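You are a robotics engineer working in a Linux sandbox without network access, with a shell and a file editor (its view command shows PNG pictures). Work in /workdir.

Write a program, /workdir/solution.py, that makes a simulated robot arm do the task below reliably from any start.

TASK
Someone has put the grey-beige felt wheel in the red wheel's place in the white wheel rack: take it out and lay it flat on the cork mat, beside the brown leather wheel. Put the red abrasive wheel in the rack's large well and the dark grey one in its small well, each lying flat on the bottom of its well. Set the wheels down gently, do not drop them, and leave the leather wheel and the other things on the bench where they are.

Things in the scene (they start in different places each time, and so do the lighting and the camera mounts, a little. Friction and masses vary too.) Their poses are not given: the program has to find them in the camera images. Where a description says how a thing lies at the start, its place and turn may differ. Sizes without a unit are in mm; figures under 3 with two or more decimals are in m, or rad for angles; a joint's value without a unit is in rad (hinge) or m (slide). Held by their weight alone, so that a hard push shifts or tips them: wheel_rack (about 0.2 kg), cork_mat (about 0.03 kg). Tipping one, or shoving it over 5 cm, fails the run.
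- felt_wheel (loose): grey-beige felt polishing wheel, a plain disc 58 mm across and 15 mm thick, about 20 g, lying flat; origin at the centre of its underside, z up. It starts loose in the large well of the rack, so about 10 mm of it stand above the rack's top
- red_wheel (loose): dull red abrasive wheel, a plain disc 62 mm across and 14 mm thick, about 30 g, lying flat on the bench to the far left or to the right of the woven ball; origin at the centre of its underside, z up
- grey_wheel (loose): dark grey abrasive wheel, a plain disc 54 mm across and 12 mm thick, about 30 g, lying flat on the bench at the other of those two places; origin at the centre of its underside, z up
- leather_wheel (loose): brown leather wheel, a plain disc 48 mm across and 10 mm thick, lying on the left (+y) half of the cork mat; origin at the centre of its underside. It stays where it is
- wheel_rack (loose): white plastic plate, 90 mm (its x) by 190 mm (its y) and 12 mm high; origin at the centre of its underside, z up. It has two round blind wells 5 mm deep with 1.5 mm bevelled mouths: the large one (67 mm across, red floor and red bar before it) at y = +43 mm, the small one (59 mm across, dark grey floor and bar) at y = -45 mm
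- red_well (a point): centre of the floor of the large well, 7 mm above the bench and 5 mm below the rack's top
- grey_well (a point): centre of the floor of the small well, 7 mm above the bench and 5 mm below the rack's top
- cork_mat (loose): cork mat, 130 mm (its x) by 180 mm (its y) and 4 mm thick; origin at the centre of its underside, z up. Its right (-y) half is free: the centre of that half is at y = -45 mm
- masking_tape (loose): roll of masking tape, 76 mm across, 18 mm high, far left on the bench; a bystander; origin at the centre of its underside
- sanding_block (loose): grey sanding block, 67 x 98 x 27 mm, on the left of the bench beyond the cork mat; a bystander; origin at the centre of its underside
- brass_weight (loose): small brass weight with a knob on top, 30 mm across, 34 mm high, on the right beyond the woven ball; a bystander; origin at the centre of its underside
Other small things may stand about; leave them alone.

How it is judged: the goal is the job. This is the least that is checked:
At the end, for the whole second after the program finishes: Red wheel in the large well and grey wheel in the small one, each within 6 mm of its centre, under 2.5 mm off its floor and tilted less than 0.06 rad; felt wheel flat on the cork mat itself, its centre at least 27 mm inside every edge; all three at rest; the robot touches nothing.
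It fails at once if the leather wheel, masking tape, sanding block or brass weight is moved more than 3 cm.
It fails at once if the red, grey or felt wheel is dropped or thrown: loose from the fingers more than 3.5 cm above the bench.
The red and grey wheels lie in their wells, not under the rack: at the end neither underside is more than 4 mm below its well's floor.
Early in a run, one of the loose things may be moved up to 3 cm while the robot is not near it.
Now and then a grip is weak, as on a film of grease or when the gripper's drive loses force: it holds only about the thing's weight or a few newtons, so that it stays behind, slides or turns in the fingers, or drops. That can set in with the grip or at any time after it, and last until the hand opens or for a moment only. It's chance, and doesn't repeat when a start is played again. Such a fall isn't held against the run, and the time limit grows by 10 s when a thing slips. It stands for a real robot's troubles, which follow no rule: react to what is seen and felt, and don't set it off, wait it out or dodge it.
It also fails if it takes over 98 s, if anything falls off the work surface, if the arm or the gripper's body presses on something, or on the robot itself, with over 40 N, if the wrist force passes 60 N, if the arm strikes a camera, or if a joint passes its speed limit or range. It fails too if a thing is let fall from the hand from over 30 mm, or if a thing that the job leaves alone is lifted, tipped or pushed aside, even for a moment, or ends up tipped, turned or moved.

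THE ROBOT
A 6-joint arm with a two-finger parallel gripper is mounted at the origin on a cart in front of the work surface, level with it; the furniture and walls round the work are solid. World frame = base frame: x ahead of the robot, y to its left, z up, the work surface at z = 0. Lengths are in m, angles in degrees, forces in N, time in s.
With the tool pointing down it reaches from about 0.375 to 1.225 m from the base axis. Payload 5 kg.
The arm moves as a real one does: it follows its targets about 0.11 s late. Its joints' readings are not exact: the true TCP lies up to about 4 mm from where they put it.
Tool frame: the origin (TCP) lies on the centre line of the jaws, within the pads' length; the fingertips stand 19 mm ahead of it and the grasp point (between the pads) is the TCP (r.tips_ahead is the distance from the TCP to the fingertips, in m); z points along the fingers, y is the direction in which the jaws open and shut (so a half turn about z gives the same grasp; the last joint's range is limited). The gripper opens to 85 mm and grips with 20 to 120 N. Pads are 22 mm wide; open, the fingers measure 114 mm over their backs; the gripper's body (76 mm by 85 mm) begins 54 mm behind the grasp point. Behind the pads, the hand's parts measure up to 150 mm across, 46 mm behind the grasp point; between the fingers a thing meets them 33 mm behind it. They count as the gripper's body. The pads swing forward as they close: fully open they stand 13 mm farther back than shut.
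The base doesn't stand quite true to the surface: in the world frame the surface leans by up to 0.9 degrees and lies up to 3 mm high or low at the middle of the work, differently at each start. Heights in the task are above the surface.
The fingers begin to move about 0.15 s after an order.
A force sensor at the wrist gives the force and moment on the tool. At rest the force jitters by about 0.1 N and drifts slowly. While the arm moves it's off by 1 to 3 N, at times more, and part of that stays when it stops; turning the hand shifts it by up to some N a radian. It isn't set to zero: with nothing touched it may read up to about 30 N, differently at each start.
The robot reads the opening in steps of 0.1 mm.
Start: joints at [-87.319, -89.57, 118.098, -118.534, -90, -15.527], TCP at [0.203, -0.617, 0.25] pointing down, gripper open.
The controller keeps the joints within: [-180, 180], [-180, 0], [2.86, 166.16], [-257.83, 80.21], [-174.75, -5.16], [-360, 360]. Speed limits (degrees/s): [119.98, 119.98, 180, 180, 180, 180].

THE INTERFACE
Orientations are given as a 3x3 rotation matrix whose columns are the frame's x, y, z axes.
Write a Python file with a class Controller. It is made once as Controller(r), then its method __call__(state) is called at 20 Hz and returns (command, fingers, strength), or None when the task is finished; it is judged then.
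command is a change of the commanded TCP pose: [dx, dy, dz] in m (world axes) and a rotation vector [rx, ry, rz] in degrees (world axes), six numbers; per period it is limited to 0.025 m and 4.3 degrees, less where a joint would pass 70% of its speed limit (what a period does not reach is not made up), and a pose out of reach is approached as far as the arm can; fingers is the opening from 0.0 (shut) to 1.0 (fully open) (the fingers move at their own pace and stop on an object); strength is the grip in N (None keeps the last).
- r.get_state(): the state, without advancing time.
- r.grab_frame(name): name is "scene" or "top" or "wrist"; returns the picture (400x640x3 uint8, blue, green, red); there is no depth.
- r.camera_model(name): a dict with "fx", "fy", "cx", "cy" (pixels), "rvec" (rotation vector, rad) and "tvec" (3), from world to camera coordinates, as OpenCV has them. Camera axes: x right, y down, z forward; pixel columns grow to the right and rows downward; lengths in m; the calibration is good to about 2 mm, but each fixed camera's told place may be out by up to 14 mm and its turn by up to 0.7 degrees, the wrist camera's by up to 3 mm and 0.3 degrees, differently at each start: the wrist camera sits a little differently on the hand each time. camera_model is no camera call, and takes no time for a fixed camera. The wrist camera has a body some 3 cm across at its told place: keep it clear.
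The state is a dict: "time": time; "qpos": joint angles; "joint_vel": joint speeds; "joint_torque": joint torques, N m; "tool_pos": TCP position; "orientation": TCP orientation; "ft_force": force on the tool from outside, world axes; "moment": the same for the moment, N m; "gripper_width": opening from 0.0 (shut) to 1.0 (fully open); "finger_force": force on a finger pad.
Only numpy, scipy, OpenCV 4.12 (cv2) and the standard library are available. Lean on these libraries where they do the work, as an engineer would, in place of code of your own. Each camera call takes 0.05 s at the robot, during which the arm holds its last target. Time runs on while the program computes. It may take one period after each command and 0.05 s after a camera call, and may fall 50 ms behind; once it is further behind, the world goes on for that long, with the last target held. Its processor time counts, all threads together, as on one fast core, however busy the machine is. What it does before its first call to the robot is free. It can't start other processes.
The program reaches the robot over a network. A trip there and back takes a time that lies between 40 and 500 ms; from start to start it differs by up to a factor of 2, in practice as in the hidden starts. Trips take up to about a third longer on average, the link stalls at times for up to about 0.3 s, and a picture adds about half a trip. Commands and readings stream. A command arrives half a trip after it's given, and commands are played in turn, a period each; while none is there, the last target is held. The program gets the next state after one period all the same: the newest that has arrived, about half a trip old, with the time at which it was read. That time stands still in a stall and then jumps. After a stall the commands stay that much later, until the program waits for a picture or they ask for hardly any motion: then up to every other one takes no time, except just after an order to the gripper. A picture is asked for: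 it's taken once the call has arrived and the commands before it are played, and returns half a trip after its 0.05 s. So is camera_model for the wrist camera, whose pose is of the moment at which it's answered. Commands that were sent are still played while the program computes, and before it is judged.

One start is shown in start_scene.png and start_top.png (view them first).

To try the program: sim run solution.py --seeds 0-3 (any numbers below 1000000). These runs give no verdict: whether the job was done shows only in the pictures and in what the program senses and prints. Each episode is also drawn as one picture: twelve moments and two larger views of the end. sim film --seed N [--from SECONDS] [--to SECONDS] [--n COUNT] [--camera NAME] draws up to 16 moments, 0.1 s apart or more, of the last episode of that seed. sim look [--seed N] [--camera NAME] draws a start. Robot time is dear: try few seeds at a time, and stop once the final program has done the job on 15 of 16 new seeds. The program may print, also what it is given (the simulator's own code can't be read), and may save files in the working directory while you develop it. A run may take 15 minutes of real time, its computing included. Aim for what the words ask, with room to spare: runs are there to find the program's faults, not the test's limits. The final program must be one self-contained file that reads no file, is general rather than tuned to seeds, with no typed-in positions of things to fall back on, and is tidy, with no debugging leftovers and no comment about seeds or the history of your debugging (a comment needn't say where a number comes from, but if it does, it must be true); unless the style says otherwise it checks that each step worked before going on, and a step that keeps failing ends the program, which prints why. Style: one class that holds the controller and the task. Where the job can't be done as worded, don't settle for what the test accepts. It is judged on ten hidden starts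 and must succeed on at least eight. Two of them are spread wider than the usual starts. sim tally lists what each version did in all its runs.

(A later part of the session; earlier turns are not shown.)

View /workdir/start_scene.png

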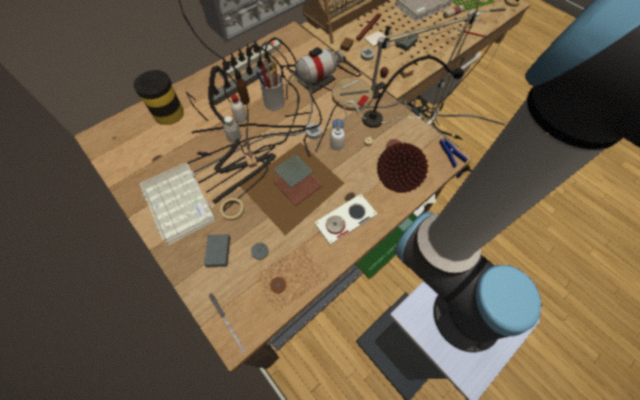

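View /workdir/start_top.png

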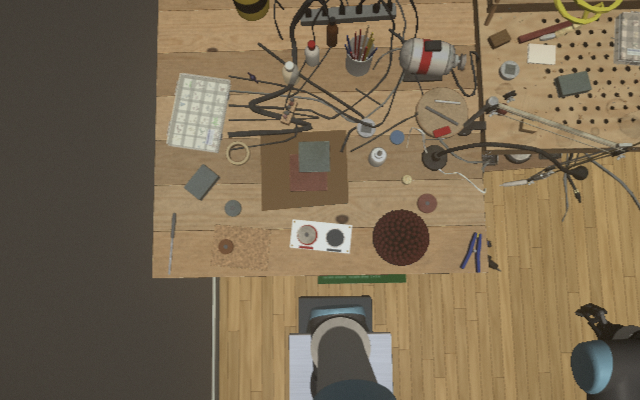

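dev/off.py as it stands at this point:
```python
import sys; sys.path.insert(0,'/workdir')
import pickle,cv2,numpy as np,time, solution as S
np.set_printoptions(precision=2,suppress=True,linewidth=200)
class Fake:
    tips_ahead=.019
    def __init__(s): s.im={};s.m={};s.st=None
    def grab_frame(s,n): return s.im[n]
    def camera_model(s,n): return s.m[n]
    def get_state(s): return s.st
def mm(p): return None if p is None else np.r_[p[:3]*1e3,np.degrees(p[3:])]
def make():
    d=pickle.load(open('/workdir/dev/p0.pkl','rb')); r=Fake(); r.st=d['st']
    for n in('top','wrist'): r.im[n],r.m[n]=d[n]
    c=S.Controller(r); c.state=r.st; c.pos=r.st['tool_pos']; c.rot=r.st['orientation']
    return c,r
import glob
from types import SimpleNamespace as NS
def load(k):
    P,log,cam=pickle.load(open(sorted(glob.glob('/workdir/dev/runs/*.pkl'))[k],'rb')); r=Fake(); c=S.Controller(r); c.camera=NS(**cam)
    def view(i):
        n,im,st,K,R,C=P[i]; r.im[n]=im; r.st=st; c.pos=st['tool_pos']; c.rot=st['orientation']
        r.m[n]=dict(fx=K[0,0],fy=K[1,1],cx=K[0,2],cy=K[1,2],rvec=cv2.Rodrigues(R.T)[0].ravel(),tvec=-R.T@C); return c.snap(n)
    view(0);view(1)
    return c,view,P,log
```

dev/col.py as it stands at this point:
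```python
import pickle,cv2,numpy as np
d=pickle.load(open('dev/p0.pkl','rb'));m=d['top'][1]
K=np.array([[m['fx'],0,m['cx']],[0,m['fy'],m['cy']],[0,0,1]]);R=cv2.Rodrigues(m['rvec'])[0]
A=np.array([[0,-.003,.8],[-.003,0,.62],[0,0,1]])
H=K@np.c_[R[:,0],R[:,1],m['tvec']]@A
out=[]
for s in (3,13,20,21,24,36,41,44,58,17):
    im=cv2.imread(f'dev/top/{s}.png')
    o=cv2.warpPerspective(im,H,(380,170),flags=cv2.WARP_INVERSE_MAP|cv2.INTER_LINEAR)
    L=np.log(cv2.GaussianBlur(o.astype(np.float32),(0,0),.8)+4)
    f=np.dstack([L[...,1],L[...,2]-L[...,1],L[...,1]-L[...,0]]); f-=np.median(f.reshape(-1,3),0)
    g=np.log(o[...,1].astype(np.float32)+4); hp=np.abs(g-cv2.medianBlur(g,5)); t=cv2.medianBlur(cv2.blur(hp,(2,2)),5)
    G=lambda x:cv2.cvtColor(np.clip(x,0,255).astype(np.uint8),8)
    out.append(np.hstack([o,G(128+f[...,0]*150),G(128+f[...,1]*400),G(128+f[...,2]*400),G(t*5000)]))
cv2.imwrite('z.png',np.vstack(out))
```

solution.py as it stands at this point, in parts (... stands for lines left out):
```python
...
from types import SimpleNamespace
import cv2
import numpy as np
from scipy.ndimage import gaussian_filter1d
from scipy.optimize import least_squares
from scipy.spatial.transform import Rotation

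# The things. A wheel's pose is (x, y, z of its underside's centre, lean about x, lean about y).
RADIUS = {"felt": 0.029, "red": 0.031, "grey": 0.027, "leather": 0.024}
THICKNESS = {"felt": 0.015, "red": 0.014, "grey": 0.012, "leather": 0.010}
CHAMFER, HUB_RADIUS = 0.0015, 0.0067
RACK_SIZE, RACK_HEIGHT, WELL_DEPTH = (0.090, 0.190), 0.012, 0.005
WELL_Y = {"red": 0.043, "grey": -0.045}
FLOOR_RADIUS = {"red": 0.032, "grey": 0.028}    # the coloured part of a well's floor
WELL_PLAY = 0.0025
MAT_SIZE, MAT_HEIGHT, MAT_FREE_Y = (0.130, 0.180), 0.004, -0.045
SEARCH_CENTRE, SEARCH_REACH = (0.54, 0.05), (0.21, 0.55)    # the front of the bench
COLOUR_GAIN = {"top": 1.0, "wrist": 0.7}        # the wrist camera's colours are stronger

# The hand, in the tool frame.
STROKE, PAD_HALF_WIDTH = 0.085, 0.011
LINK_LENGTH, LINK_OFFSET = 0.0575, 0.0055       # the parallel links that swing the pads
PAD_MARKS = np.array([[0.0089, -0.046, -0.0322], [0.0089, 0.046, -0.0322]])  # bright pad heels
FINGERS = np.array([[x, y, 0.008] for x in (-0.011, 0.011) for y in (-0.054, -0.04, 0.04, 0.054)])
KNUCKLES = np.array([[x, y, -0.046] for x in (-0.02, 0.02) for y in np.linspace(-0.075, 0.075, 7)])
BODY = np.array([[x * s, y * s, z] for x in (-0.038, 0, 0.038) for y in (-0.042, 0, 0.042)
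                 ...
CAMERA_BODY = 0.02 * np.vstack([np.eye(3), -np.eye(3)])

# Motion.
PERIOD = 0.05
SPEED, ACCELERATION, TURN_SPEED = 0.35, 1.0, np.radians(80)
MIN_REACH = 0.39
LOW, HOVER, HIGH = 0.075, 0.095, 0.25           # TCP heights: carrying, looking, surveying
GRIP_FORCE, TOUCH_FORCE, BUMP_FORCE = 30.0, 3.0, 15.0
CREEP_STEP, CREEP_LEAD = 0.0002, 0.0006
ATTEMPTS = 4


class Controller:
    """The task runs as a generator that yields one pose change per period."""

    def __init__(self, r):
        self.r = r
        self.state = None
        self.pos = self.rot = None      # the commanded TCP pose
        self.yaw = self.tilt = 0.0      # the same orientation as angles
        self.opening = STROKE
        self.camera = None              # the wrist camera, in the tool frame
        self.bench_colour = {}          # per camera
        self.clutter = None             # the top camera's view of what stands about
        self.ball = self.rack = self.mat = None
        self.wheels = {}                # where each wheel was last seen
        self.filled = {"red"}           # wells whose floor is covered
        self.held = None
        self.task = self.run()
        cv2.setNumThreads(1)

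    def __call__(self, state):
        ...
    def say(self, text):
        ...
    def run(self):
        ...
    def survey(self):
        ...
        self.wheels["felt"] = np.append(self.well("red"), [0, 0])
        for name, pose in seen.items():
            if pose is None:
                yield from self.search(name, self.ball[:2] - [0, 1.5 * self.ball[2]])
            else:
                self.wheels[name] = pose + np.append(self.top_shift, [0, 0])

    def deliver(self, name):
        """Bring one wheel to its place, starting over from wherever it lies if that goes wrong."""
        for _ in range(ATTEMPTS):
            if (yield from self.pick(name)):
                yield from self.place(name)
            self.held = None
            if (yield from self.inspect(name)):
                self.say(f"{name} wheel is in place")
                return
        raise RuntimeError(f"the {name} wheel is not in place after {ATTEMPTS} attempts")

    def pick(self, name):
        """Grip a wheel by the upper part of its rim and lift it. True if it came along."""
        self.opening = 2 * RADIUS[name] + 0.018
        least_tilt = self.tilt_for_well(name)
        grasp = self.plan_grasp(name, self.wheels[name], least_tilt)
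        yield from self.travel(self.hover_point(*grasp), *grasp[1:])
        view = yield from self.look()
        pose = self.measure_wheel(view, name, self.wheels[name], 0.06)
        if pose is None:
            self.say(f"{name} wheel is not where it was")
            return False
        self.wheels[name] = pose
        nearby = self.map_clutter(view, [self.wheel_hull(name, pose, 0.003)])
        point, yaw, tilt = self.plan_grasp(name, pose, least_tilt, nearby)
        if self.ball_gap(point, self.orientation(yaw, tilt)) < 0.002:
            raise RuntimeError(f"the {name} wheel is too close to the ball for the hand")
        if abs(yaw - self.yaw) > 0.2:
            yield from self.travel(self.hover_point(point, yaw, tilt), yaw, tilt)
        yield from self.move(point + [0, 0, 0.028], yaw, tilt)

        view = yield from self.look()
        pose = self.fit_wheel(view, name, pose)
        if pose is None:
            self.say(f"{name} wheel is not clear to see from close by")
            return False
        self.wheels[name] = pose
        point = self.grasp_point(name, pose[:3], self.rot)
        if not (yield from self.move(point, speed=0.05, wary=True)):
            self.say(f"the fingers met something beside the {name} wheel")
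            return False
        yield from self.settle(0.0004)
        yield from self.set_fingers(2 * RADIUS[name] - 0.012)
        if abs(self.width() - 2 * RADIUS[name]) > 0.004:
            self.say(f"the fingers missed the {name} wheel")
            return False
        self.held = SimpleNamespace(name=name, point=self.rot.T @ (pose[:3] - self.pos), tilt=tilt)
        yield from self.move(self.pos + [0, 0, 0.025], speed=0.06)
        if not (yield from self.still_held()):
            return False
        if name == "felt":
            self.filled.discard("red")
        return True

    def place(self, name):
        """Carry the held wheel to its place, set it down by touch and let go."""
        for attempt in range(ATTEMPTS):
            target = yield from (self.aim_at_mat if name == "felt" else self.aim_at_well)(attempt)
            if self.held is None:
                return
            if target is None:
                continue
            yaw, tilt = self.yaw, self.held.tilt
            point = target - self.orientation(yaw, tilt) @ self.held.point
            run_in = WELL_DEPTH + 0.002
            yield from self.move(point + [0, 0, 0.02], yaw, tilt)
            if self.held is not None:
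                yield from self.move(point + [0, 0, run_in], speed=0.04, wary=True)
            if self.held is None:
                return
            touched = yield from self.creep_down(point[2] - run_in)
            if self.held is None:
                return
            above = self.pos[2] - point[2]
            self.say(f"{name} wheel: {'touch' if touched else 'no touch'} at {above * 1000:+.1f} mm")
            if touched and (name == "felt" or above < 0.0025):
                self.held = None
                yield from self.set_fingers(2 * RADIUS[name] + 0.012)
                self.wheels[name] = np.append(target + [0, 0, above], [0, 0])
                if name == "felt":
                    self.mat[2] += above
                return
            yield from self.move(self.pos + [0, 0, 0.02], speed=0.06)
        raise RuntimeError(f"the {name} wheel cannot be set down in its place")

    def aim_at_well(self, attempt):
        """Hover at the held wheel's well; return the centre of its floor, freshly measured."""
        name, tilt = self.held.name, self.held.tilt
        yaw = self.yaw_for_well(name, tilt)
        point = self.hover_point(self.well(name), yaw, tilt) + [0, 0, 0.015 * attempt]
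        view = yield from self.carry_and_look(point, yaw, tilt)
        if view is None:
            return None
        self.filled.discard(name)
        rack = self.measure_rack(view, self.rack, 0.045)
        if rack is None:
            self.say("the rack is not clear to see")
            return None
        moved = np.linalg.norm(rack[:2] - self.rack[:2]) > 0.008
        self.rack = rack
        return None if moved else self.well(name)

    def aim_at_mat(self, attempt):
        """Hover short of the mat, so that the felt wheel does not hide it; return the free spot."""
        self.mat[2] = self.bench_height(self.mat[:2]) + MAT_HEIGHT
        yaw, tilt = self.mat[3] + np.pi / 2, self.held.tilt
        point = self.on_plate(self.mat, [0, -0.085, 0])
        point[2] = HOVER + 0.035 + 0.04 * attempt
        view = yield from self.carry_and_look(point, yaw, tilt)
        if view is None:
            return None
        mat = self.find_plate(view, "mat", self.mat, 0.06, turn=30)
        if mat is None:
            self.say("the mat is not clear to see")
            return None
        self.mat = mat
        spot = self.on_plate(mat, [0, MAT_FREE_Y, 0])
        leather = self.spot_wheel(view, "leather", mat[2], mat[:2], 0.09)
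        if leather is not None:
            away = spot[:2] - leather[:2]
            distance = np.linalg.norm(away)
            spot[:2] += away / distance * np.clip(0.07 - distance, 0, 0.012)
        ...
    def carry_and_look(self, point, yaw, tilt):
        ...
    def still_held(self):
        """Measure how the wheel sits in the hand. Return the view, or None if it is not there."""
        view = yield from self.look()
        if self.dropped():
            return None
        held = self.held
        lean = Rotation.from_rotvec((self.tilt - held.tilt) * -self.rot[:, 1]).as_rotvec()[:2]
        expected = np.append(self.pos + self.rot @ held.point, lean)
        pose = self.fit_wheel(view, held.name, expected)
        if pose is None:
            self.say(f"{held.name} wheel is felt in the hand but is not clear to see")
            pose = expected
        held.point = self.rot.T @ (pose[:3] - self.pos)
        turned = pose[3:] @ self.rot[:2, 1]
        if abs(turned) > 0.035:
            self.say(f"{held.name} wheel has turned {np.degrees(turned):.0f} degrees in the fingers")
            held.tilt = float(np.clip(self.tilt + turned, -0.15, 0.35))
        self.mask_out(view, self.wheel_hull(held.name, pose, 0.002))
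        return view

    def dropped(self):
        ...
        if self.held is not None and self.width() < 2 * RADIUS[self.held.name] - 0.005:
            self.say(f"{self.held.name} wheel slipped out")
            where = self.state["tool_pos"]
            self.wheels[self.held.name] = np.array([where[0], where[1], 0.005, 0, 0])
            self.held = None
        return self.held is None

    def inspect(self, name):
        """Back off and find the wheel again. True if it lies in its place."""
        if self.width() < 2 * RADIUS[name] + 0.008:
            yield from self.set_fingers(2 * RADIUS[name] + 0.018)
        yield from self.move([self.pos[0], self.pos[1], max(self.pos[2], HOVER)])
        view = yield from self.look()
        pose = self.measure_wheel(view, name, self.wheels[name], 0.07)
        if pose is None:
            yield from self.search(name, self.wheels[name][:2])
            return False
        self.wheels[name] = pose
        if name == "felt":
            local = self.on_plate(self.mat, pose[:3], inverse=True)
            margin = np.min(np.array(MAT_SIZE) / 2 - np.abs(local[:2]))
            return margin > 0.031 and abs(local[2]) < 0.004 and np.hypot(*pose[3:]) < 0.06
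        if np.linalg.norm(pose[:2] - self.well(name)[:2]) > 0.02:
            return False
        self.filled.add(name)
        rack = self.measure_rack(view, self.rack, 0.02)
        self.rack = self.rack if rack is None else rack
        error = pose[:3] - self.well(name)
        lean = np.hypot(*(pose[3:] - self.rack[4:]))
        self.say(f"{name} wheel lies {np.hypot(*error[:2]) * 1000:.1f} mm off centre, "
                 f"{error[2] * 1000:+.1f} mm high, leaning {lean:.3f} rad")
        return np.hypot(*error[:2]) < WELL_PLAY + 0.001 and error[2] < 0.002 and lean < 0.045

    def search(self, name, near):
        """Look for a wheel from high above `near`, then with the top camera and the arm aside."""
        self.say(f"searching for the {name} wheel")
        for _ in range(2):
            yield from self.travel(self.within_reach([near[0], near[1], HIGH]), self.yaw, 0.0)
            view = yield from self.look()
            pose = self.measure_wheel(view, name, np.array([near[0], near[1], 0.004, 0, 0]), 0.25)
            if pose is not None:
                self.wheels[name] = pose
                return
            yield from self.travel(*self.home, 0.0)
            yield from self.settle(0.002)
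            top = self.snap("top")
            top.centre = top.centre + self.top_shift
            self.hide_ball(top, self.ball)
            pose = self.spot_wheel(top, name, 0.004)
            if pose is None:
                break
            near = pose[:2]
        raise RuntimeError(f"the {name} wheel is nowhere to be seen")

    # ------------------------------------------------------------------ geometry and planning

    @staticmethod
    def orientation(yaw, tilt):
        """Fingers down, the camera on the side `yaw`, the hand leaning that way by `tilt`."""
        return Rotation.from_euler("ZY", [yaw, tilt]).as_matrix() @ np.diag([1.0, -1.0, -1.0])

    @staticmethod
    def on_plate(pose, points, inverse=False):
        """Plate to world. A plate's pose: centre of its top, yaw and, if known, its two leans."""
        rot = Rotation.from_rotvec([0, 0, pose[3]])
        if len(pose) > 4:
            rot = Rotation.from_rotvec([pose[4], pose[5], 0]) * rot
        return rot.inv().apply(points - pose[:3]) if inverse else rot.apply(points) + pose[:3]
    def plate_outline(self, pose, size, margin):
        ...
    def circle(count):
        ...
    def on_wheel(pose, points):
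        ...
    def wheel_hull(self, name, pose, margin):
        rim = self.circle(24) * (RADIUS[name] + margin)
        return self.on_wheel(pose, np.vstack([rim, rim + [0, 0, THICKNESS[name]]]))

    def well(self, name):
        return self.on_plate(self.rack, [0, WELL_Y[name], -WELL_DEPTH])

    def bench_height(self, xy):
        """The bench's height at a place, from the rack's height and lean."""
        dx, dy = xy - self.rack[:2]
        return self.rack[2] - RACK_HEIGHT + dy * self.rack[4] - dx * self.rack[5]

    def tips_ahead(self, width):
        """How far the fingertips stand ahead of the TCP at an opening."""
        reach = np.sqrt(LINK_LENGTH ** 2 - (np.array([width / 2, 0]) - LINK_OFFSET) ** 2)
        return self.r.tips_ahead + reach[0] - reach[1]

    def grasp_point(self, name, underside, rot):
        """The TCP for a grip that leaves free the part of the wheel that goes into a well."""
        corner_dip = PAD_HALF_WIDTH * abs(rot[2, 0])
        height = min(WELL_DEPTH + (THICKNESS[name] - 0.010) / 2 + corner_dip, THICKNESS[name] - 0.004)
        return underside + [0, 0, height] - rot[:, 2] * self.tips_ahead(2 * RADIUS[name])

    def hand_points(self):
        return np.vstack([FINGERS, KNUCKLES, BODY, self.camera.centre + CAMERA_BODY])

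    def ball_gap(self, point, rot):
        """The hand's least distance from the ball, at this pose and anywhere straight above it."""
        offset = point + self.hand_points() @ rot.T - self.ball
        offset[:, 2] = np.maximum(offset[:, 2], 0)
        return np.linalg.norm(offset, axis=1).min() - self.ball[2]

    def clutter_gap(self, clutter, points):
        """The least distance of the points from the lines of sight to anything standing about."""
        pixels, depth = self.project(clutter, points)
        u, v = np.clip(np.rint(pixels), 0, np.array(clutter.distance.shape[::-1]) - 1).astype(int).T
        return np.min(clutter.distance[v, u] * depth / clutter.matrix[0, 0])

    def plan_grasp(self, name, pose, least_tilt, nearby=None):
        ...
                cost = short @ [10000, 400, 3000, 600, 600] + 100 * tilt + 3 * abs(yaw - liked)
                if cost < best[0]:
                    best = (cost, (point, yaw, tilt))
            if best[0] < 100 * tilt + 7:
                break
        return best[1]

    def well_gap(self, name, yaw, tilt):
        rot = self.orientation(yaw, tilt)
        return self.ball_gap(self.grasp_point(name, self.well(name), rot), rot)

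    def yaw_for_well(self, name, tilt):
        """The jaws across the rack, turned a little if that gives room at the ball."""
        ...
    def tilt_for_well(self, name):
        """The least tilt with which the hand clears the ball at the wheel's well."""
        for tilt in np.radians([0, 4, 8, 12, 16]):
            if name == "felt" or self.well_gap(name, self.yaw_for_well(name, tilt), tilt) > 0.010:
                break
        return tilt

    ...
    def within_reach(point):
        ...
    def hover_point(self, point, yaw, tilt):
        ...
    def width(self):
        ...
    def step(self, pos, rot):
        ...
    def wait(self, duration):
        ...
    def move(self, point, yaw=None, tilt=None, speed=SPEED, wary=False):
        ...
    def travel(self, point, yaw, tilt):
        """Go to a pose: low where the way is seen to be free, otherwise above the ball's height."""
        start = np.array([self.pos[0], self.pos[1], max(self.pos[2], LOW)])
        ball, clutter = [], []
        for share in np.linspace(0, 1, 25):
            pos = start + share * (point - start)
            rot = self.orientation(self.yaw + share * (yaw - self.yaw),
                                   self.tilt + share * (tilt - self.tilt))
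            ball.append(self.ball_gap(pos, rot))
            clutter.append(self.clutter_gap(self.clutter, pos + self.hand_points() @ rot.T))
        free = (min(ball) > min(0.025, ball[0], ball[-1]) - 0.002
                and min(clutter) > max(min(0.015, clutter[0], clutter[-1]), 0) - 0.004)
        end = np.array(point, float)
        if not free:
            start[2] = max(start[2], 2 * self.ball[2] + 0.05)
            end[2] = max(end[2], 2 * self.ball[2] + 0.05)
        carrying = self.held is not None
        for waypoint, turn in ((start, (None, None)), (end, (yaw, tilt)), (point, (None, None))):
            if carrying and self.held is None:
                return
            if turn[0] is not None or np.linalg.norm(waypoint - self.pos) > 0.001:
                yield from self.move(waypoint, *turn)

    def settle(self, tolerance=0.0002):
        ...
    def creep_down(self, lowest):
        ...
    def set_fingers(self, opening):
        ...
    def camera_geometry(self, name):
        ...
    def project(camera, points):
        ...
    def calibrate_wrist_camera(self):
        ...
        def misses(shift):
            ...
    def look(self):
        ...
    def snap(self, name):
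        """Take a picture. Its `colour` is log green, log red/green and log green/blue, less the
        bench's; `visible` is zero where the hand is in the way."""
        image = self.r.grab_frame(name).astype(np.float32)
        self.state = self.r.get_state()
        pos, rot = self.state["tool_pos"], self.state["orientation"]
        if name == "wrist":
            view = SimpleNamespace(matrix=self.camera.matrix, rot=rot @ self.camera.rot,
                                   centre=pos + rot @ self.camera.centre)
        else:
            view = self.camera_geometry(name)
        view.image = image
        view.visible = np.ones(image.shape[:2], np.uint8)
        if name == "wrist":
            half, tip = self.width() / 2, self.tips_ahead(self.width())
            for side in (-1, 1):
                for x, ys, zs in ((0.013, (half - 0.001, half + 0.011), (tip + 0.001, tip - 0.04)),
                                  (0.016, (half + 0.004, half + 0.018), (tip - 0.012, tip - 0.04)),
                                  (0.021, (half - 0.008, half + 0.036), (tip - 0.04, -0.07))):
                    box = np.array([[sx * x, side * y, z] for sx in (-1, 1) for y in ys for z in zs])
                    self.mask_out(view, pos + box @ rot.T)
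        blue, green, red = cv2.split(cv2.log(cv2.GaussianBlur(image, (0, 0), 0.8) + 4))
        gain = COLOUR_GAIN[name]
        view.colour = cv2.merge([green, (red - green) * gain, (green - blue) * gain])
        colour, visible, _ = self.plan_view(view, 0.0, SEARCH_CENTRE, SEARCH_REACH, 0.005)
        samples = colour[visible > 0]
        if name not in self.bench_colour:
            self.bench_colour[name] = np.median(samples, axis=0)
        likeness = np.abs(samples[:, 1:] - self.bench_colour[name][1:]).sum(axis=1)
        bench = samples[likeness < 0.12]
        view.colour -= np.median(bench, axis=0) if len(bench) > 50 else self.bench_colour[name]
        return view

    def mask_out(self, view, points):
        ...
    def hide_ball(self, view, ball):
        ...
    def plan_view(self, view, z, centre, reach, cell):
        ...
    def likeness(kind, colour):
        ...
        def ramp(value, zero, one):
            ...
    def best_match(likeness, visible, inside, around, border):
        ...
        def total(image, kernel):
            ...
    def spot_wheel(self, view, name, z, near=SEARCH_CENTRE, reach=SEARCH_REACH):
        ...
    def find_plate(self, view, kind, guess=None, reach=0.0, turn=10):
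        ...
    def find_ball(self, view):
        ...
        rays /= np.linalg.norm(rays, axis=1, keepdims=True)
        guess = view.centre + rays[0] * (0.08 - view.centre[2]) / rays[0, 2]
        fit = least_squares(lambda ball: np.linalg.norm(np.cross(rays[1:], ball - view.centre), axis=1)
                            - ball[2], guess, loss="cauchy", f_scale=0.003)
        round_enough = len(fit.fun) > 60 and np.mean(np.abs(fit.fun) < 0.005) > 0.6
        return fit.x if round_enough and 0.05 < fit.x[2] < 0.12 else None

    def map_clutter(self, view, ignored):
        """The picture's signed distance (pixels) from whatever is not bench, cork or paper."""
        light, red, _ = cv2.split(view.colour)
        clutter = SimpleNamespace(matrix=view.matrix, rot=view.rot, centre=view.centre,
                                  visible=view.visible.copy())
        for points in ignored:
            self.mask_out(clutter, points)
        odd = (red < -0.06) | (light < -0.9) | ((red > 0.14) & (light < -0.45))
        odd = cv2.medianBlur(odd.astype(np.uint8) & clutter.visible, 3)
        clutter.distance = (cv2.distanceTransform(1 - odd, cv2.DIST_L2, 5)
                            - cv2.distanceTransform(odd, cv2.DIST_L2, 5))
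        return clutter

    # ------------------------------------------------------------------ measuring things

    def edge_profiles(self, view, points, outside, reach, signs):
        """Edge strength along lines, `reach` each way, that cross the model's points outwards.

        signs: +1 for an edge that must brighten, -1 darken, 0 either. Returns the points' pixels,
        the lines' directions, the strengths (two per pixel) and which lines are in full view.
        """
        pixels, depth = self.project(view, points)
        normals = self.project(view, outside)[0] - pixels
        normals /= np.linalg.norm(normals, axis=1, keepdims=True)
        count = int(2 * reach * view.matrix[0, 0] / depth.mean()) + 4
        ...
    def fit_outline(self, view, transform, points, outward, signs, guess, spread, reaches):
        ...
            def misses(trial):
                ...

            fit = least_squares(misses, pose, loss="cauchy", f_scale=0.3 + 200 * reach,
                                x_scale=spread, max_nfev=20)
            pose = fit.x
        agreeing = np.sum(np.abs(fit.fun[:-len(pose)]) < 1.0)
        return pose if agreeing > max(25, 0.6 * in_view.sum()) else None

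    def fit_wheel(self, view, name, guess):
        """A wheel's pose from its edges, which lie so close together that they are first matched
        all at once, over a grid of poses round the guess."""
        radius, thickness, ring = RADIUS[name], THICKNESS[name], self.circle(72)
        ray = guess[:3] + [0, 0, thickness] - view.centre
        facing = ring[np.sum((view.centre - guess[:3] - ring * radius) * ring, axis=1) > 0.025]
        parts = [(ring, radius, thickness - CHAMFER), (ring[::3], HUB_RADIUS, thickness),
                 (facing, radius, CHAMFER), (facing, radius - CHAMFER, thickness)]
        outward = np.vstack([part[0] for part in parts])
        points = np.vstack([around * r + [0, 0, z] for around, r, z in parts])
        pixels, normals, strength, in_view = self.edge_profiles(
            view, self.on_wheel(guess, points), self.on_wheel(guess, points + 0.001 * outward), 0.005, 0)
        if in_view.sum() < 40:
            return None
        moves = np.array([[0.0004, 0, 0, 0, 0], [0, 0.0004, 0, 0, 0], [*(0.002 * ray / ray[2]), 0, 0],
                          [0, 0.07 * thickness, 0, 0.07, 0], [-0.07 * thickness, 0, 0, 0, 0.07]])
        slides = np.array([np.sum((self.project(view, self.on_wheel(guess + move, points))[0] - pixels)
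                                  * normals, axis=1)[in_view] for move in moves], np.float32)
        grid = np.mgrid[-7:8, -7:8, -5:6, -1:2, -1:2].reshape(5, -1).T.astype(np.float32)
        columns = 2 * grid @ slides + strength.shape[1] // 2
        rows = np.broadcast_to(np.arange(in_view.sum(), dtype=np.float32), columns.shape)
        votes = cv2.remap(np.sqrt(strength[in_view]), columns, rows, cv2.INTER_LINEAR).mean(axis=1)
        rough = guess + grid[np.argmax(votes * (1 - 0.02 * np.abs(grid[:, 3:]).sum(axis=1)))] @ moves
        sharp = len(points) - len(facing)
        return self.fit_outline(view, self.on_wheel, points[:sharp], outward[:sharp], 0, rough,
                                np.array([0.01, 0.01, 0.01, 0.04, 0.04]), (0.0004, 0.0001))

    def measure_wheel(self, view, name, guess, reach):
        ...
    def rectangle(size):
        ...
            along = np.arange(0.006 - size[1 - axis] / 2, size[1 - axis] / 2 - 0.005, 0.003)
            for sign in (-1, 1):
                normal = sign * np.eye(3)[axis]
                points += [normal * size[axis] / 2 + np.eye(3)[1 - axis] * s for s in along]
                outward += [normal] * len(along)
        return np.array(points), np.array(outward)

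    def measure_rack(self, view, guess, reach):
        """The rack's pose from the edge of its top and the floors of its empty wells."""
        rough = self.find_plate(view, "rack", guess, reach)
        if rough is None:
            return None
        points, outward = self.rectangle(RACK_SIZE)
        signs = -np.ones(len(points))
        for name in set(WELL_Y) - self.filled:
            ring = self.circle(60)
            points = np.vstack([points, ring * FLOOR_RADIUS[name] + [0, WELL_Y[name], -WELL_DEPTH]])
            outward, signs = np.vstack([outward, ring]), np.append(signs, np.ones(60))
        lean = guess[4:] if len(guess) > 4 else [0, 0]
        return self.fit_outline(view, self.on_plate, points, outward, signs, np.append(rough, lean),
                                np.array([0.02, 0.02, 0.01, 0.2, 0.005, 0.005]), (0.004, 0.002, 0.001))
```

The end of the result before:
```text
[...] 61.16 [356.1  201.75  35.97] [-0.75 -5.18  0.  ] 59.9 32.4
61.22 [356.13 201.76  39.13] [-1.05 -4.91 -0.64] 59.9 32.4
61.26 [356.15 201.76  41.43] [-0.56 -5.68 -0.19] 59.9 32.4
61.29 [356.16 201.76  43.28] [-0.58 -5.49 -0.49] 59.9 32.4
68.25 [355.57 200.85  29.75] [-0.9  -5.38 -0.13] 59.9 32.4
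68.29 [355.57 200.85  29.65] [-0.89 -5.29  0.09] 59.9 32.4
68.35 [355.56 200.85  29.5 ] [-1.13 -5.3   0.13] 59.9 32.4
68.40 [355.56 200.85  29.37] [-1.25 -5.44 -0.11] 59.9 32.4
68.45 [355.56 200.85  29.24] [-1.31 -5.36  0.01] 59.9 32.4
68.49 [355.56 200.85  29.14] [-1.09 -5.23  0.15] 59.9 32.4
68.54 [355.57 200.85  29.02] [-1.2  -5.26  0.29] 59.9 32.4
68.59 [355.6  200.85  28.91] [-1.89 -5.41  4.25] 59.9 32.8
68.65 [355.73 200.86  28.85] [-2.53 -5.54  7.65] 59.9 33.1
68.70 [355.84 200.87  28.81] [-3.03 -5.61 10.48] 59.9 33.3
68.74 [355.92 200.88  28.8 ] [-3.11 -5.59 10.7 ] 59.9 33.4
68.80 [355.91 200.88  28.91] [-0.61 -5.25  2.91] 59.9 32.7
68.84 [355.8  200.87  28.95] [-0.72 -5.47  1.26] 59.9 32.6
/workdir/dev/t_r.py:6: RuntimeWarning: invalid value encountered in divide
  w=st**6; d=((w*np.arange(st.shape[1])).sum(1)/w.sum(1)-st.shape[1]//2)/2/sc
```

```bash
cd /workdir/dev; cat > t_t.py <<'E'
from off import *
c,view,P,log=load(0)
def centre(v,p,rad):
    o=c.circle(40); p=np.array(p)
    for _ in range(3):
        px,nr,st,iv=c.edge_profiles(v,p+o*rad,p+o*(rad+.001),.0015,0); sc=np.linalg.norm(c.project(v,p+o*(rad+.001))[0]-px,axis=1)
        w=st**6+1e-9; d=((w*np.arange(st.shape[1])).sum(1)/w.sum(1)-st.shape[1]//2)/2/sc*1e-3
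        x=np.linalg.lstsq(np.c_[o[:,:2],np.ones(40)],d,rcond=None)[0]; p=p+[x[0],x[1],0]; rad+=x[2]
    d=p-v.centre; return v.centre,d/np.linalg.norm(d),rad
def tri(L):
    A=sum(np.eye(3)-np.outer(d,d) for _,d,_ in L); b=sum((np.eye(3)-np.outer(d,d))@C for C,d,_ in L); return np.linalg.solve(A,b)*1e3,[round(l[2]*1e3,2) for l in L]
V={i:view(i) for i in (4,5,8,9,12,13,14,15,16,17,19)}
k=np.array([.3635,.158,.0143,np.radians(10.7)])
print('hub',tri([centre(V[i],[.3505,.1985,.023],.0067) for i in(4,5)]))
for sx in(-1,1): print('screw',tri([centre(V[i],c.on_plate(k,[sx*.038,.088,0]),.003) for i in(4,5)]))
log3,P3=pickle.load(open('p1.pkl','rb'))
for i,g in((14,(582,408.8,3)),(15,(582,408.8,3)),(16,(582.1,409.1,27)),(17,(415,194.8,73.6))):
    v=V[i]; p=c.fit_wheel(v,'red',np.r_[np.array(g)/1e3,0,0]); print(i,mm(p),centre(v,p[:3]+[0,0,.014],.0067)[2]*1e3, (v.centre-p[:3])*1e3)
    o=c.circle(24); q=o*.031+[0,0,.0125]; px,nr,st,iv=c.edge_profiles(v,c.on_wheel(p,q),c.on_wheel(p,q+.001*o),.0003,0); w=st**6+1e-9
    print(np.where(iv,((w*np.arange(st.shape[1])).sum(1)/w.sum(1)-st.shape[1]//2)/2,np.nan))
E
python3 t_t.py
```

```text
hub (array([350.57, 198.84,  22.75]), [np.float64(6.69), np.float64(6.69)])
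screw (array([309.24, 237.05,  13.89]), [np.float64(2.92), np.float64(2.84)])
screw (array([384.07, 251.18,  14.36]), [np.float64(2.89), np.float64(2.8)])
14 [582.01 408.85   2.95   0.88  -0.87] 6.71938703993076 [-66.19 -65.2  215.03]
[ 0.04 -0.14 -0.   -0.11 -0.2  -0.05  0.01  0.04  0.16  0.24  0.16  1.34  1.82  0.18  0.06  0.13  0.2   0.1   1.95  0.95  0.03  0.21  0.09 -0.04]
15 [581.83 408.68   3.15   0.76  -0.65] 6.718527532585992 [-58.13 -62.46 171.08]
[-0.1   0.02  0.09 -0.13 -0.14 -0.1   0.05 -0.    0.03  0.05  0.12  1.08  0.72  0.21  0.04  0.07 -0.03  0.07  0.03  1.34  0.01  0.14  0.01  0.06]
16 [582.1  409.07  26.93   1.17  -1.06] 6.7736155776999185 [-58.56 -63.   144.46]
[ 0.1  -0.19  1.56  1.75 -0.31 -0.07  0.02  0.22   nan   nan   nan   nan  0.3   0.28  0.06 -0.01  0.05  0.13  0.43  1.92   nan   nan   nan   nan]
17 [414.99 194.81  73.57  -1.37   0.67] 6.781604924556516 [ 30.03  80.62 144.4 ]
[  nan   nan  0.36  0.18  0.08 -0.04  0.23  0.28  0.31  0.82   nan   nan   nan   nan  0.08 -0.04 -0.12 -0.02 -0.08 -0.16  0.16   nan   nan   nan]
```

```bash
cd /workdir; python3 - <<'E'
s=open('solution.py').read()
def R(a,b):
    global s
    assert s.count(a)==1,(s.count(a),a)
    s=s.replace(a,b)
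def between(a,b,new):
    global s
    i=s.index(a); j=s.index(b,i) if b else len(s); s=s[:i]+new+s[j:]
R('{"red": 0.032, "grey": 0.028}    #','{"red": 0.0315, "grey": 0.0275}  #')
R("GRIP_FORCE, TOUCH_FORCE, BUMP_FORCE = 30.0, 3.0, 15.0","GRIP_FORCE, TOUCH_FORCE, BUMP_FORCE = 20.0, 2.5, 15.0")
R("CREEP_STEP, CREEP_LEAD = 0.0002, 0.0006\nATTEMPTS = 4","CREEP_STEP, CREEP_LEAD = 0.0002, 0.0007\nTILTS = np.radians(np.arange(0, 33, 4))         # leaning the hand away from the ball\nRACKING_TILT = np.radians(9)                    # with more, the pads' corners would meet the rack\nATTEMPTS = 4")
R('        self.filled = {"red"}           # wells whose floor is covered\n','')
R("        self.held = None\n        self.task","        self.held = None                # the wheel in the hand, and how it sits there\n        self.home = self.top_shift = None\n        self.task")
between("    def deliver(self","    def aim_at_well",'''    def deliver(self, name):
        """Bring one wheel to its place, starting over from wherever it lies if that goes wrong."""
        for _ in range(ATTEMPTS):
            if (yield from self.pick(name)):
                if self.held.deep:
                    yield from self.pull_clear(name)
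                    continue
                yield from self.place(name)
            if (yield from self.inspect(name)):
                self.say(f"{name} wheel is in place")
                return
        raise RuntimeError(f"the {name} wheel is not in place after {ATTEMPTS} attempts")

    def pick(self, name):
        """Grip a wheel by its rim and lift it a little. True if it sits well in the hand."""
        self.opening = 2 * RADIUS[name] + 0.018
        least_tilt = self.tilt_for_well(name)
        grasp = self.plan_grasp(name, self.wheels[name], least_tilt)
        yield from self.travel(self.hover_point(*grasp), *grasp[1:])
        view = yield from self.look()
        pose = self.measure_wheel(view, name, self.wheels[name], 0.06)
        if pose is None:
            self.say(f"{name} wheel is not where it was")
            return False
        self.wheels[name] = pose
        harmless = [self.wheel_hull(name, pose, 0.003)]
        if self.over_rack(pose):
            harmless.append(self.plate_outline(self.rack, RACK_SIZE, 0.006))
        point, yaw, tilt = self.plan_grasp(name, pose, least_tilt, self.map_clutter(view, harmless))
        if self.ball_gap(point, self.orientation(yaw, tilt)) < 0.002:
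            raise RuntimeError(f"the {name} wheel is too close to the ball for the hand")
        if abs(yaw - self.yaw) > 0.2 or abs(tilt - self.tilt) > 0.1:
            yield from self.travel(self.hover_point(point, yaw, tilt), yaw, tilt)
        yield from self.move(point + [0, 0, 0.028], yaw, tilt)

        view = yield from self.look()
        close = self.fit_resting_wheel(view, name, pose)
        if close is None:
            self.say(f"{name} wheel is not clear to see from close by")
            return False
        close[2] = min(close[2], pose[2] + 0.001)       # too deep a grip is the lesser evil
        self.wheels[name] = pose = close
        deep = tilt > max(RACKING_TILT, least_tilt + 0.01) and not self.over_rack(pose)
        if not (yield from self.move(self.grasp_point(name, pose[:3], self.rot, deep),
                                     speed=0.05, wary=True)):
            self.say(f"the fingers met something beside the {name} wheel")
            return False
        yield from self.settle(0.0004)
        yield from self.set_fingers(2 * RADIUS[name] - 0.012)
        if abs(self.width() - 2 * RADIUS[name]) > 0.005 or self.state["finger_force"] < GRIP_FORCE / 3:
            self.say(f"no firm grip on the {name} wheel")
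            return False

        gripped = self.rot.T @ (pose[:3] - self.pos)
        self.held = SimpleNamespace(name=name, point=gripped, tilt=tilt, deep=deep)
        yield from self.move(self.pos + [0, 0, 0.008 if deep else 0.025], speed=0.06)
        if not (yield from self.still_held()):
            return False
        if self.held.point[2] - gripped[2] > 0.003 or abs(self.held.tilt - tilt) > 0.1:
            self.say(f"{name} wheel has slid in the fingers: putting it back")
            yield from self.set_down(pose[:3], 0.005)
            yield from self.release()
            return False
        return True

    def pull_clear(self, name):
        """Move a wheel from under the ball's overhang to where an upright hand can take it."""
        start = self.wheels[name][:3]
        away = np.arctan2(*(start - self.ball)[1::-1])
        spots = [np.append(self.ball[:2] + (self.ball[2] + 0.056) * np.array([np.cos(a), np.sin(a)]),
                           start[2]) for a in away + np.radians([0, 7, -7, 14, -14, 21, -21])]
        spots = [spot for spot in spots if spot[0] > min(start[0], self.ball[0]) - 0.005]
        spot = max(spots, key=lambda spot: min(self.clutter_gap(self.clutter, spot[None]), 0.07))
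        self.say(f"pulling the {name} wheel clear of the ball")
        yield from self.set_down(spot, 0.003)
        yield from self.release()

    def place(self, name):
        """Carry the held wheel to its place, set it down by touch and let go."""
        for attempt in range(ATTEMPTS):
            target = yield from (self.aim_at_mat if name == "felt" else self.aim_at_well)(attempt)
            if target is not None:
                above = yield from self.set_down(target, WELL_DEPTH + 0.001)
                if above is not None and (name == "felt" or above < 0.002):
                    if name == "felt":
                        self.mat[2] += above
                    yield from self.release()
                elif self.held is not None:
                    self.say(f"{name} wheel did not come to rest where it should")
                    yield from self.move(self.pos + [0, 0, 0.02], speed=0.06)
            if self.held is None:
                return
        raise RuntimeError(f"the {name} wheel cannot be set down in its place")

    def set_down(self, target, run_in):
        """Lower the held wheel on to a point, the last `run_in` by feel.

        Returns how far above the point it touched, or None if it did not.
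        """
        held = self.held
        point = target - self.orientation(self.yaw, held.tilt) @ held.point
        above = min(0.016, max(self.pos[2] - point[2], run_in))
        yield from self.move(point + [0, 0, above], tilt=held.tilt, speed=SPEED if above > 0.01 else 0.08)
        if self.held is not None:
            yield from self.move(point + [0, 0, run_in], speed=0.04, wary=True)
        if self.held is None or not (yield from self.creep_down(point[2] - 0.008)):
            return None
        self.say(f"{held.name} wheel touches {(self.pos[2] - point[2]) * 1000:+.1f} mm from expected")
        return self.pos[2] - point[2]

    def release(self):
        if self.held is not None:
            name, point, self.held = self.held.name, self.held.point, None
            self.wheels[name] = np.append(self.pos + self.rot @ point, [0, 0])
            yield from self.set_fingers(2 * RADIUS[name] + 0.012)

''')
R("        self.filled.discard(name)\n        rack = self.measure_rack(view, self.rack, 0.045)","        rack = self.measure_rack(view, self.rack, 0.04, empty_well=name)")
between("        held = self.held\n        lean =","        self.mask_out(view, self.wheel_hull(held",'''        held = self.held
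        lean = (held.tilt - self.tilt) * self.rot[:2, 1]
        expected = np.append(self.pos + self.rot @ held.point, lean)
        pose = self.fit_wheel(view, held.name, expected, 0.006, level=False)
        if pose is None:
            self.say(f"{held.name} wheel is felt in the hand but is not clear to see")
            pose = expected
        elif abs(pose[2] - expected[2]) < 0.0025:
            pose = self.at_height(view, held.name, pose, expected[2])
        held.point = self.rot.T @ (pose[:3] - self.pos)
        level_tilt = self.tilt + pose[3:] @ self.rot[:2, 1]
        if abs(level_tilt - held.tilt) > 0.06:
            self.say(f"{held.name} wheel has turned in the fingers")
            held.tilt = float(np.clip(level_tilt, -0.15, max(held.tilt, 0.3)))
''')
between("    def inspect(self","    def search",'''    def inspect(self, name):
        """Back off and find the wheel again. True if it lies in its place."""
        if self.width() < 2 * RADIUS[name] + 0.008:
            yield from self.set_fingers(2 * RADIUS[name] + 0.018)
        pose = None
        if np.linalg.norm(self.wheels[name][:2] - self.pos[:2]) < 0.06:
            yield from self.move([self.pos[0], self.pos[1], max(self.pos[2], HOVER)])
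            view = yield from self.look()
            pose = self.measure_wheel(view, name, self.wheels[name], 0.07)
        if pose is None:
            yield from self.search(name, self.wheels[name][:2])
            return False
        self.wheels[name] = pose
        if name == "felt":
            local = self.on_plate(self.mat, pose[:3], inverse=True)
            margin = np.min(np.array(MAT_SIZE) / 2 - np.abs(local[:2]))
            return margin > 0.033 and abs(local[2]) < 0.004 and np.hypot(*pose[3:]) < 0.06
        error = pose[:3] - self.well(name)
        self.say(f"{name} wheel lies {np.hypot(*error[:2]) * 1000:.1f} mm from its well's centre")
        return np.hypot(*error[:2]) < WELL_PLAY + 0.0007 and error[2] < 0.0015

''')
R("            self.hide_ball(top, self.ball)\n","            self.hide_ball(top, self.ball)\n            self.mask_out(top, self.well(\"grey\") + self.circle(24) * 0.036)\n")
between("    def grasp_point","    def hand_points",'''    def grasp_point(self, name, underside, rot, deep=False):
        """The TCP for a grip that, unless `deep`, leaves free the part that goes into a well."""
        free = 0.002 if deep else WELL_DEPTH + (0.001 if name == "grey" else 0.002)
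        height = min(free + PAD_HALF_WIDTH * abs(rot[2, 0]), THICKNESS[name] - 0.0045)
        return underside + [0, 0, height] - rot[:, 2] * self.tips_ahead(2 * RADIUS[name])

''')
R("    def bench_height",'''    def over_rack(self, pose):
        return np.all(np.abs(self.on_plate(self.rack, pose[:3], inverse=True)[:2]) < np.array(RACK_SIZE) / 2)

    def bench_height''')
between("    def hand_points","    def ball_gap",'''    def upper_hand(self):
        return np.vstack([KNUCKLES, BODY, self.camera.centre + CAMERA_BODY])

''')
R("offset = point + self.hand_points() @ rot.T - self.ball","offset = point + np.vstack([FINGERS, self.upper_hand()]) @ rot.T - self.ball")
between("    def clutter_gap","    def well_gap",'''    def clutter_gap(self, clutter, points, tall=False):
        """The least distance of the points from the lines of sight to things (or just tall ones)."""
        distance = clutter.from_tall if tall else clutter.from_any
        pixels, depth = self.project(clutter, points)
        u, v = np.clip(np.rint(pixels), 0, np.array(distance.shape[::-1]) - 1).astype(int).T
        return np.min(distance[v, u] * depth / clutter.matrix[0, 0])

    def plan_grasp(self, name, pose, least_tilt, nearby=None):
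        """Choose the (TCP, yaw, tilt) that keeps the hand clear of the ball and the clutter."""
        liked = self.yaw if nearby else self.rack[3] + np.pi / 2
        yaws = liked + np.radians(np.arange(-360, 360, 7.5))
        wanted, weights = np.array([0.010, 0.022, 0.012, 0.025]), [10000, 300, 3000, 800]
        best = (np.inf, None)
        for tilt in TILTS[TILTS >= least_tilt]:
            if best[0] < 100 * tilt:
                break
            for yaw in yaws[(yaws > -2.8) & (yaws < 3.5)]:
                rot = self.orientation(yaw, tilt)
                point = self.grasp_point(name, pose[:3], rot)
                ball = self.ball_gap(point, rot)
                gaps = [ball, ball, self.clutter_gap(nearby or self.clutter, point + FINGERS @ rot.T),
                        self.clutter_gap(self.clutter, point + self.upper_hand() @ rot.T, tall=True)]
                cost = np.clip(wanted - gaps, 0, None) @ weights + 100 * tilt + 3 * abs(yaw - liked)
                if cost < best[0]:
                    best = (cost, (point, yaw, tilt))
        return best[1]

''')
R("for tilt in np.radians([0, 4, 8, 12, 16]):","for tilt in TILTS[:5]:")
R("clutter.append(self.clutter_gap(self.clutter, pos + self.hand_points() @ rot.T))","hand = pos + np.vstack([FINGERS, self.upper_hand()]) @ rot.T\n            clutter.append(self.clutter_gap(self.clutter, hand, tall=True))")
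R("((0.013, (half - 0.001, half + 0.011)","((0.013, (half - 0.002, half + 0.011)")
between("    def map_clutter","    # ------------------------------------------------------------------ measuring",'''    def map_clutter(self, view, ignored):
        """The picture's signed distances (pixels) from whatever is not bench, cork or paper, and
        from what may be tall: the black lamps and cables and the white bottles."""
        light, red, _ = cv2.split(view.colour)
        clutter = SimpleNamespace(matrix=view.matrix, rot=view.rot, centre=view.centre,
                                  visible=view.visible.copy())
        for points in ignored:
            self.mask_out(clutter, points)

        def distance(found):
            found = cv2.medianBlur(found.astype(np.uint8) & clutter.visible, 3)
            return (cv2.distanceTransform(1 - found, cv2.DIST_L2, 5)
                    - cv2.distanceTransform(found, cv2.DIST_L2, 5))

        dark = (light < -0.45) & (red < 0.0) | (light < -0.9)
        clutter.from_tall = distance(dark | (light > 0.0) & (red < -0.1))
        clutter.from_any = distance(dark | (red < -0.06) | (red > 0.14) & (light < -0.45))
        return clutter

''')
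between("    def fit_wheel",'        radius, thickness, ring','''    def fit_wheel(self, view, name, guess, z_range, level):
        """A wheel's pose from its edges, which lie so close together that they are first matched
        all at once, over a grid of poses round the guess."""
''')
R("[*(0.002 * ray / ray[2]), 0, 0]","[*(z_range / 4 * ray / ray[2]), 0, 0]")
R("grid = np.mgrid[-7:8, -7:8, -5:6, -1:2, -1:2]","leans = slice(0, 1) if level else slice(-1, 2)\n        grid = np.mgrid[-7:8, -7:8, -4:5, leans, leans]")
between("        sharp = len(points)","    @staticmethod\n    def rectangle",'''        sharp, lean = len(points) - len(facing), 1e-4 if level else 0.04
        return self.fit_outline(view, self.on_wheel, points[:sharp], outward[:sharp], 0, rough,
                                np.array([0.01, 0.01, z_range, lean, lean]), (0.0004, 0.0001))

    @staticmethod
    def at_height(view, name, pose, z):
        """The pose slid along the line of sight until the wheel's underside is at height z."""
        ray = pose[:3] + [0, 0, THICKNESS[name]] - view.centre
        return pose + np.append(ray * (z - pose[2]) / ray[2], [0, 0])

    def fit_resting_wheel(self, view, name, rough):
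        """A wheel's pose, given what it lies on. In a well, the rack tells its height."""
        rough = np.append(rough[:3], self.rack[4:])
        for well in map(self.well, WELL_Y):
            seated = self.at_height(view, name, rough, well[2] - 0.001)
            if np.linalg.norm(seated[:2] - well[:2]) < 0.008:
                pose = self.fit_wheel(view, name, seated, 0.0015, level=True)
                if pose is not None:
                    return np.array([pose[0], pose[1], well[2], *pose[3:]])
        if self.over_rack(rough):
            rough = self.at_height(view, name, rough, self.rack[2] - 0.002)
            return self.fit_wheel(view, name, rough, 0.004, level=False)
        pose = self.fit_wheel(view, name, rough, 0.008, level=True)
        return self.fit_wheel(view, name, rough, 0.010, level=False) if pose is None else pose

    def measure_wheel(self, view, name, guess, reach):
        """Find a wheel near a guess, after measuring the rack afresh if it is close by."""
        if np.linalg.norm(self.pos[:2] - self.rack[:2]) < 0.09:
            rack = self.measure_rack(view, self.rack, 0.04)
            self.rack = self.rack if rack is None else rack
        rough = self.spot_wheel(view, name, guess[2], guess[:2], reach)
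        return None if rough is None else self.fit_resting_wheel(view, name, rough)

''')
between("    def measure_rack",None,'''    def measure_rack(self, view, guess, reach, empty_well=None):
        """The rack's pose from the edge of its top and the floor of a well known to be empty."""
        points, outward = self.rectangle(RACK_SIZE)
        signs = -np.ones(len(points))
        if empty_well:
            ring = self.circle(60)
            floor = ring * FLOOR_RADIUS[empty_well] + [0, WELL_Y[empty_well], -WELL_DEPTH]
            points, outward = np.vstack([points, floor]), np.vstack([outward, ring])
            signs = np.append(signs, np.ones(60))
        lean = guess[4:] if len(guess) > 4 else [0, 0]
        for turn in (8, 30):
            rough = self.find_plate(view, "rack", guess, reach, turn)
            if rough is not None:
                pose = self.fit_outline(view, self.on_plate, points, outward, signs, np.append(rough, lean),
                                        np.array([0.02, 0.02, 0.003, 0.2, 0.003, 0.003]),
                                        (0.004, 0.002, 0.001))
                if pose is not None:
                    return pose
        return None
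''')
open('solution.py','w').write(s)
w=open('dev/wrap.txt').read()
w=w.replace("def fit_wheel(s, v, n, g):","def fit_wheel(s, v, n, *a, **k):").replace("fit_wheel(v, n, g)","fit_wheel(v, n, *a, **k)").replace("measure_rack(s, *a)","measure_rack(s, *a, **k)").replace("measure_rack(*a)","measure_rack(*a, **k)")
open('dev/wrap.txt','w').write(w)
E
cd dev; cat > t_x.py <<'E'
from off import *
c,view,P,log=load(0)
c.rack=c.measure_rack(view(1),np.array([.41,.152,.012,-.13]),.05)
for i in(2,3): v=view(i); print(i,mm(c.measure_wheel(v,'felt',np.r_[.42,.2,.009,0,0],.06)),mm(c.rack))
c.rack=np.array([.363,.158,.014,.18,0,0])
for i,n in((5,'felt'),(6,'felt'),(19,'red'),(20,'red'),(21,'red'),(24,'red'),(25,'red'),(26,'red'),(29,'red')):
    v=view(i); p=c.measure_wheel(v,n,np.r_[.355,.2,.009,0,0],.06); print(i,mm(p),mm(c.rack),mm(c.fit_wheel(v,n,p-[0,0,.001,0,0],.0015,True)))
for i,n,g in((13,'felt',(.416,.341)),(14,'red',(.58,.41)),(30,'grey',(.43,-.29))): v=view(i); print(i,mm(c.measure_wheel(v,n,np.r_[g,0,0,0],.06)))
out=[]
c2,r=make()
for s in (3,20,23,24,41,45,66,28,26,13,36,54):
    r.im['top']=cv2.imread(f'top/{s}.png'); c2.bench_colour={}; v=c2.snap('top'); c2.hide_ball(v,c2.find_ball(v)); c2.mask_out(v,c2.plate_outline(c2.find_plate(v,'rack'),S.RACK_SIZE,.008)); cl=c2.map_clutter(v,[]); im=r.im['top'].copy(); im[cl.from_any<0]=(255,0,0); im[cl.from_tall<0]=(255,0,255); out.append(cv2.resize(im[100:290,150:600],None,fx=1.4,fy=1.4))
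cv2.imwrite('../z.png',np.vstack([np.hstack(out[i:i+3]) for i in range(0,12,3)]))
E
python3 t_x.py
```

View /workdir/z.png

```text
2 [418.6  198.34   9.43   0.02   0.42] [413.84 154.12  14.46  -7.54   0.02   0.42]
3 [418.62 198.17   9.14   0.04   0.4 ] [413.95 154.3   14.15  -7.55   0.04   0.4 ]
5 [350.54 198.93   9.45   0.06   0.  ] [363.16 158.06  14.41  10.77   0.06   0.  ] [350.54 198.95   7.48   0.06   0.  ]
6 [351.46 199.78   9.26   0.06   0.  ] [363.81 158.74  14.22  10.66   0.06   0.  ] [351.47 199.77   7.52   0.06   0.  ]
19 [355.83 200.74   9.55   0.07   0.01] [363.78 158.18  14.5   10.62   0.07   0.01] [355.82 200.74   7.56   0.07   0.01]
20 [355.89 200.72   9.47   0.1    0.01] [363.82 158.13  14.4   10.6    0.1    0.01] [355.89 200.72   7.58   0.1    0.01]
21 [356.3  201.37   9.21   0.09   0.  ] [364.15 158.67  14.14  10.53   0.09   0.  ] [356.31 201.36   7.51   0.09   0.  ]
24 [355.87 201.15   9.52   0.11  -0.  ] [363.74 158.2   14.44  10.59   0.11  -0.  ] [355.89 201.21   9.31   0.11  -0.  ]
25 [355.99 201.22   9.48   0.14  -0.  ] [363.87 158.09  14.37  10.58   0.14  -0.  ] [355.99 201.19   9.48   0.14  -0.  ]
26 [356.32 200.5    9.24   0.13  -0.01] [364.15 158.67  14.15  10.54   0.13  -0.01] [356.32 200.52   7.3    0.13  -0.01]
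29 [355.85 200.39   9.56   0.15  -0.01] [363.75 158.24  14.45  10.59   0.15  -0.01] [355.86 200.37   7.59   0.15  -0.01]
13 [416.17 341.78   5.74   0.15  -0.01]
14 [581.55 408.44   3.86   0.15  -0.01]
30 [ 431.18 -289.54   -5.81    0.15   -0.01]
```

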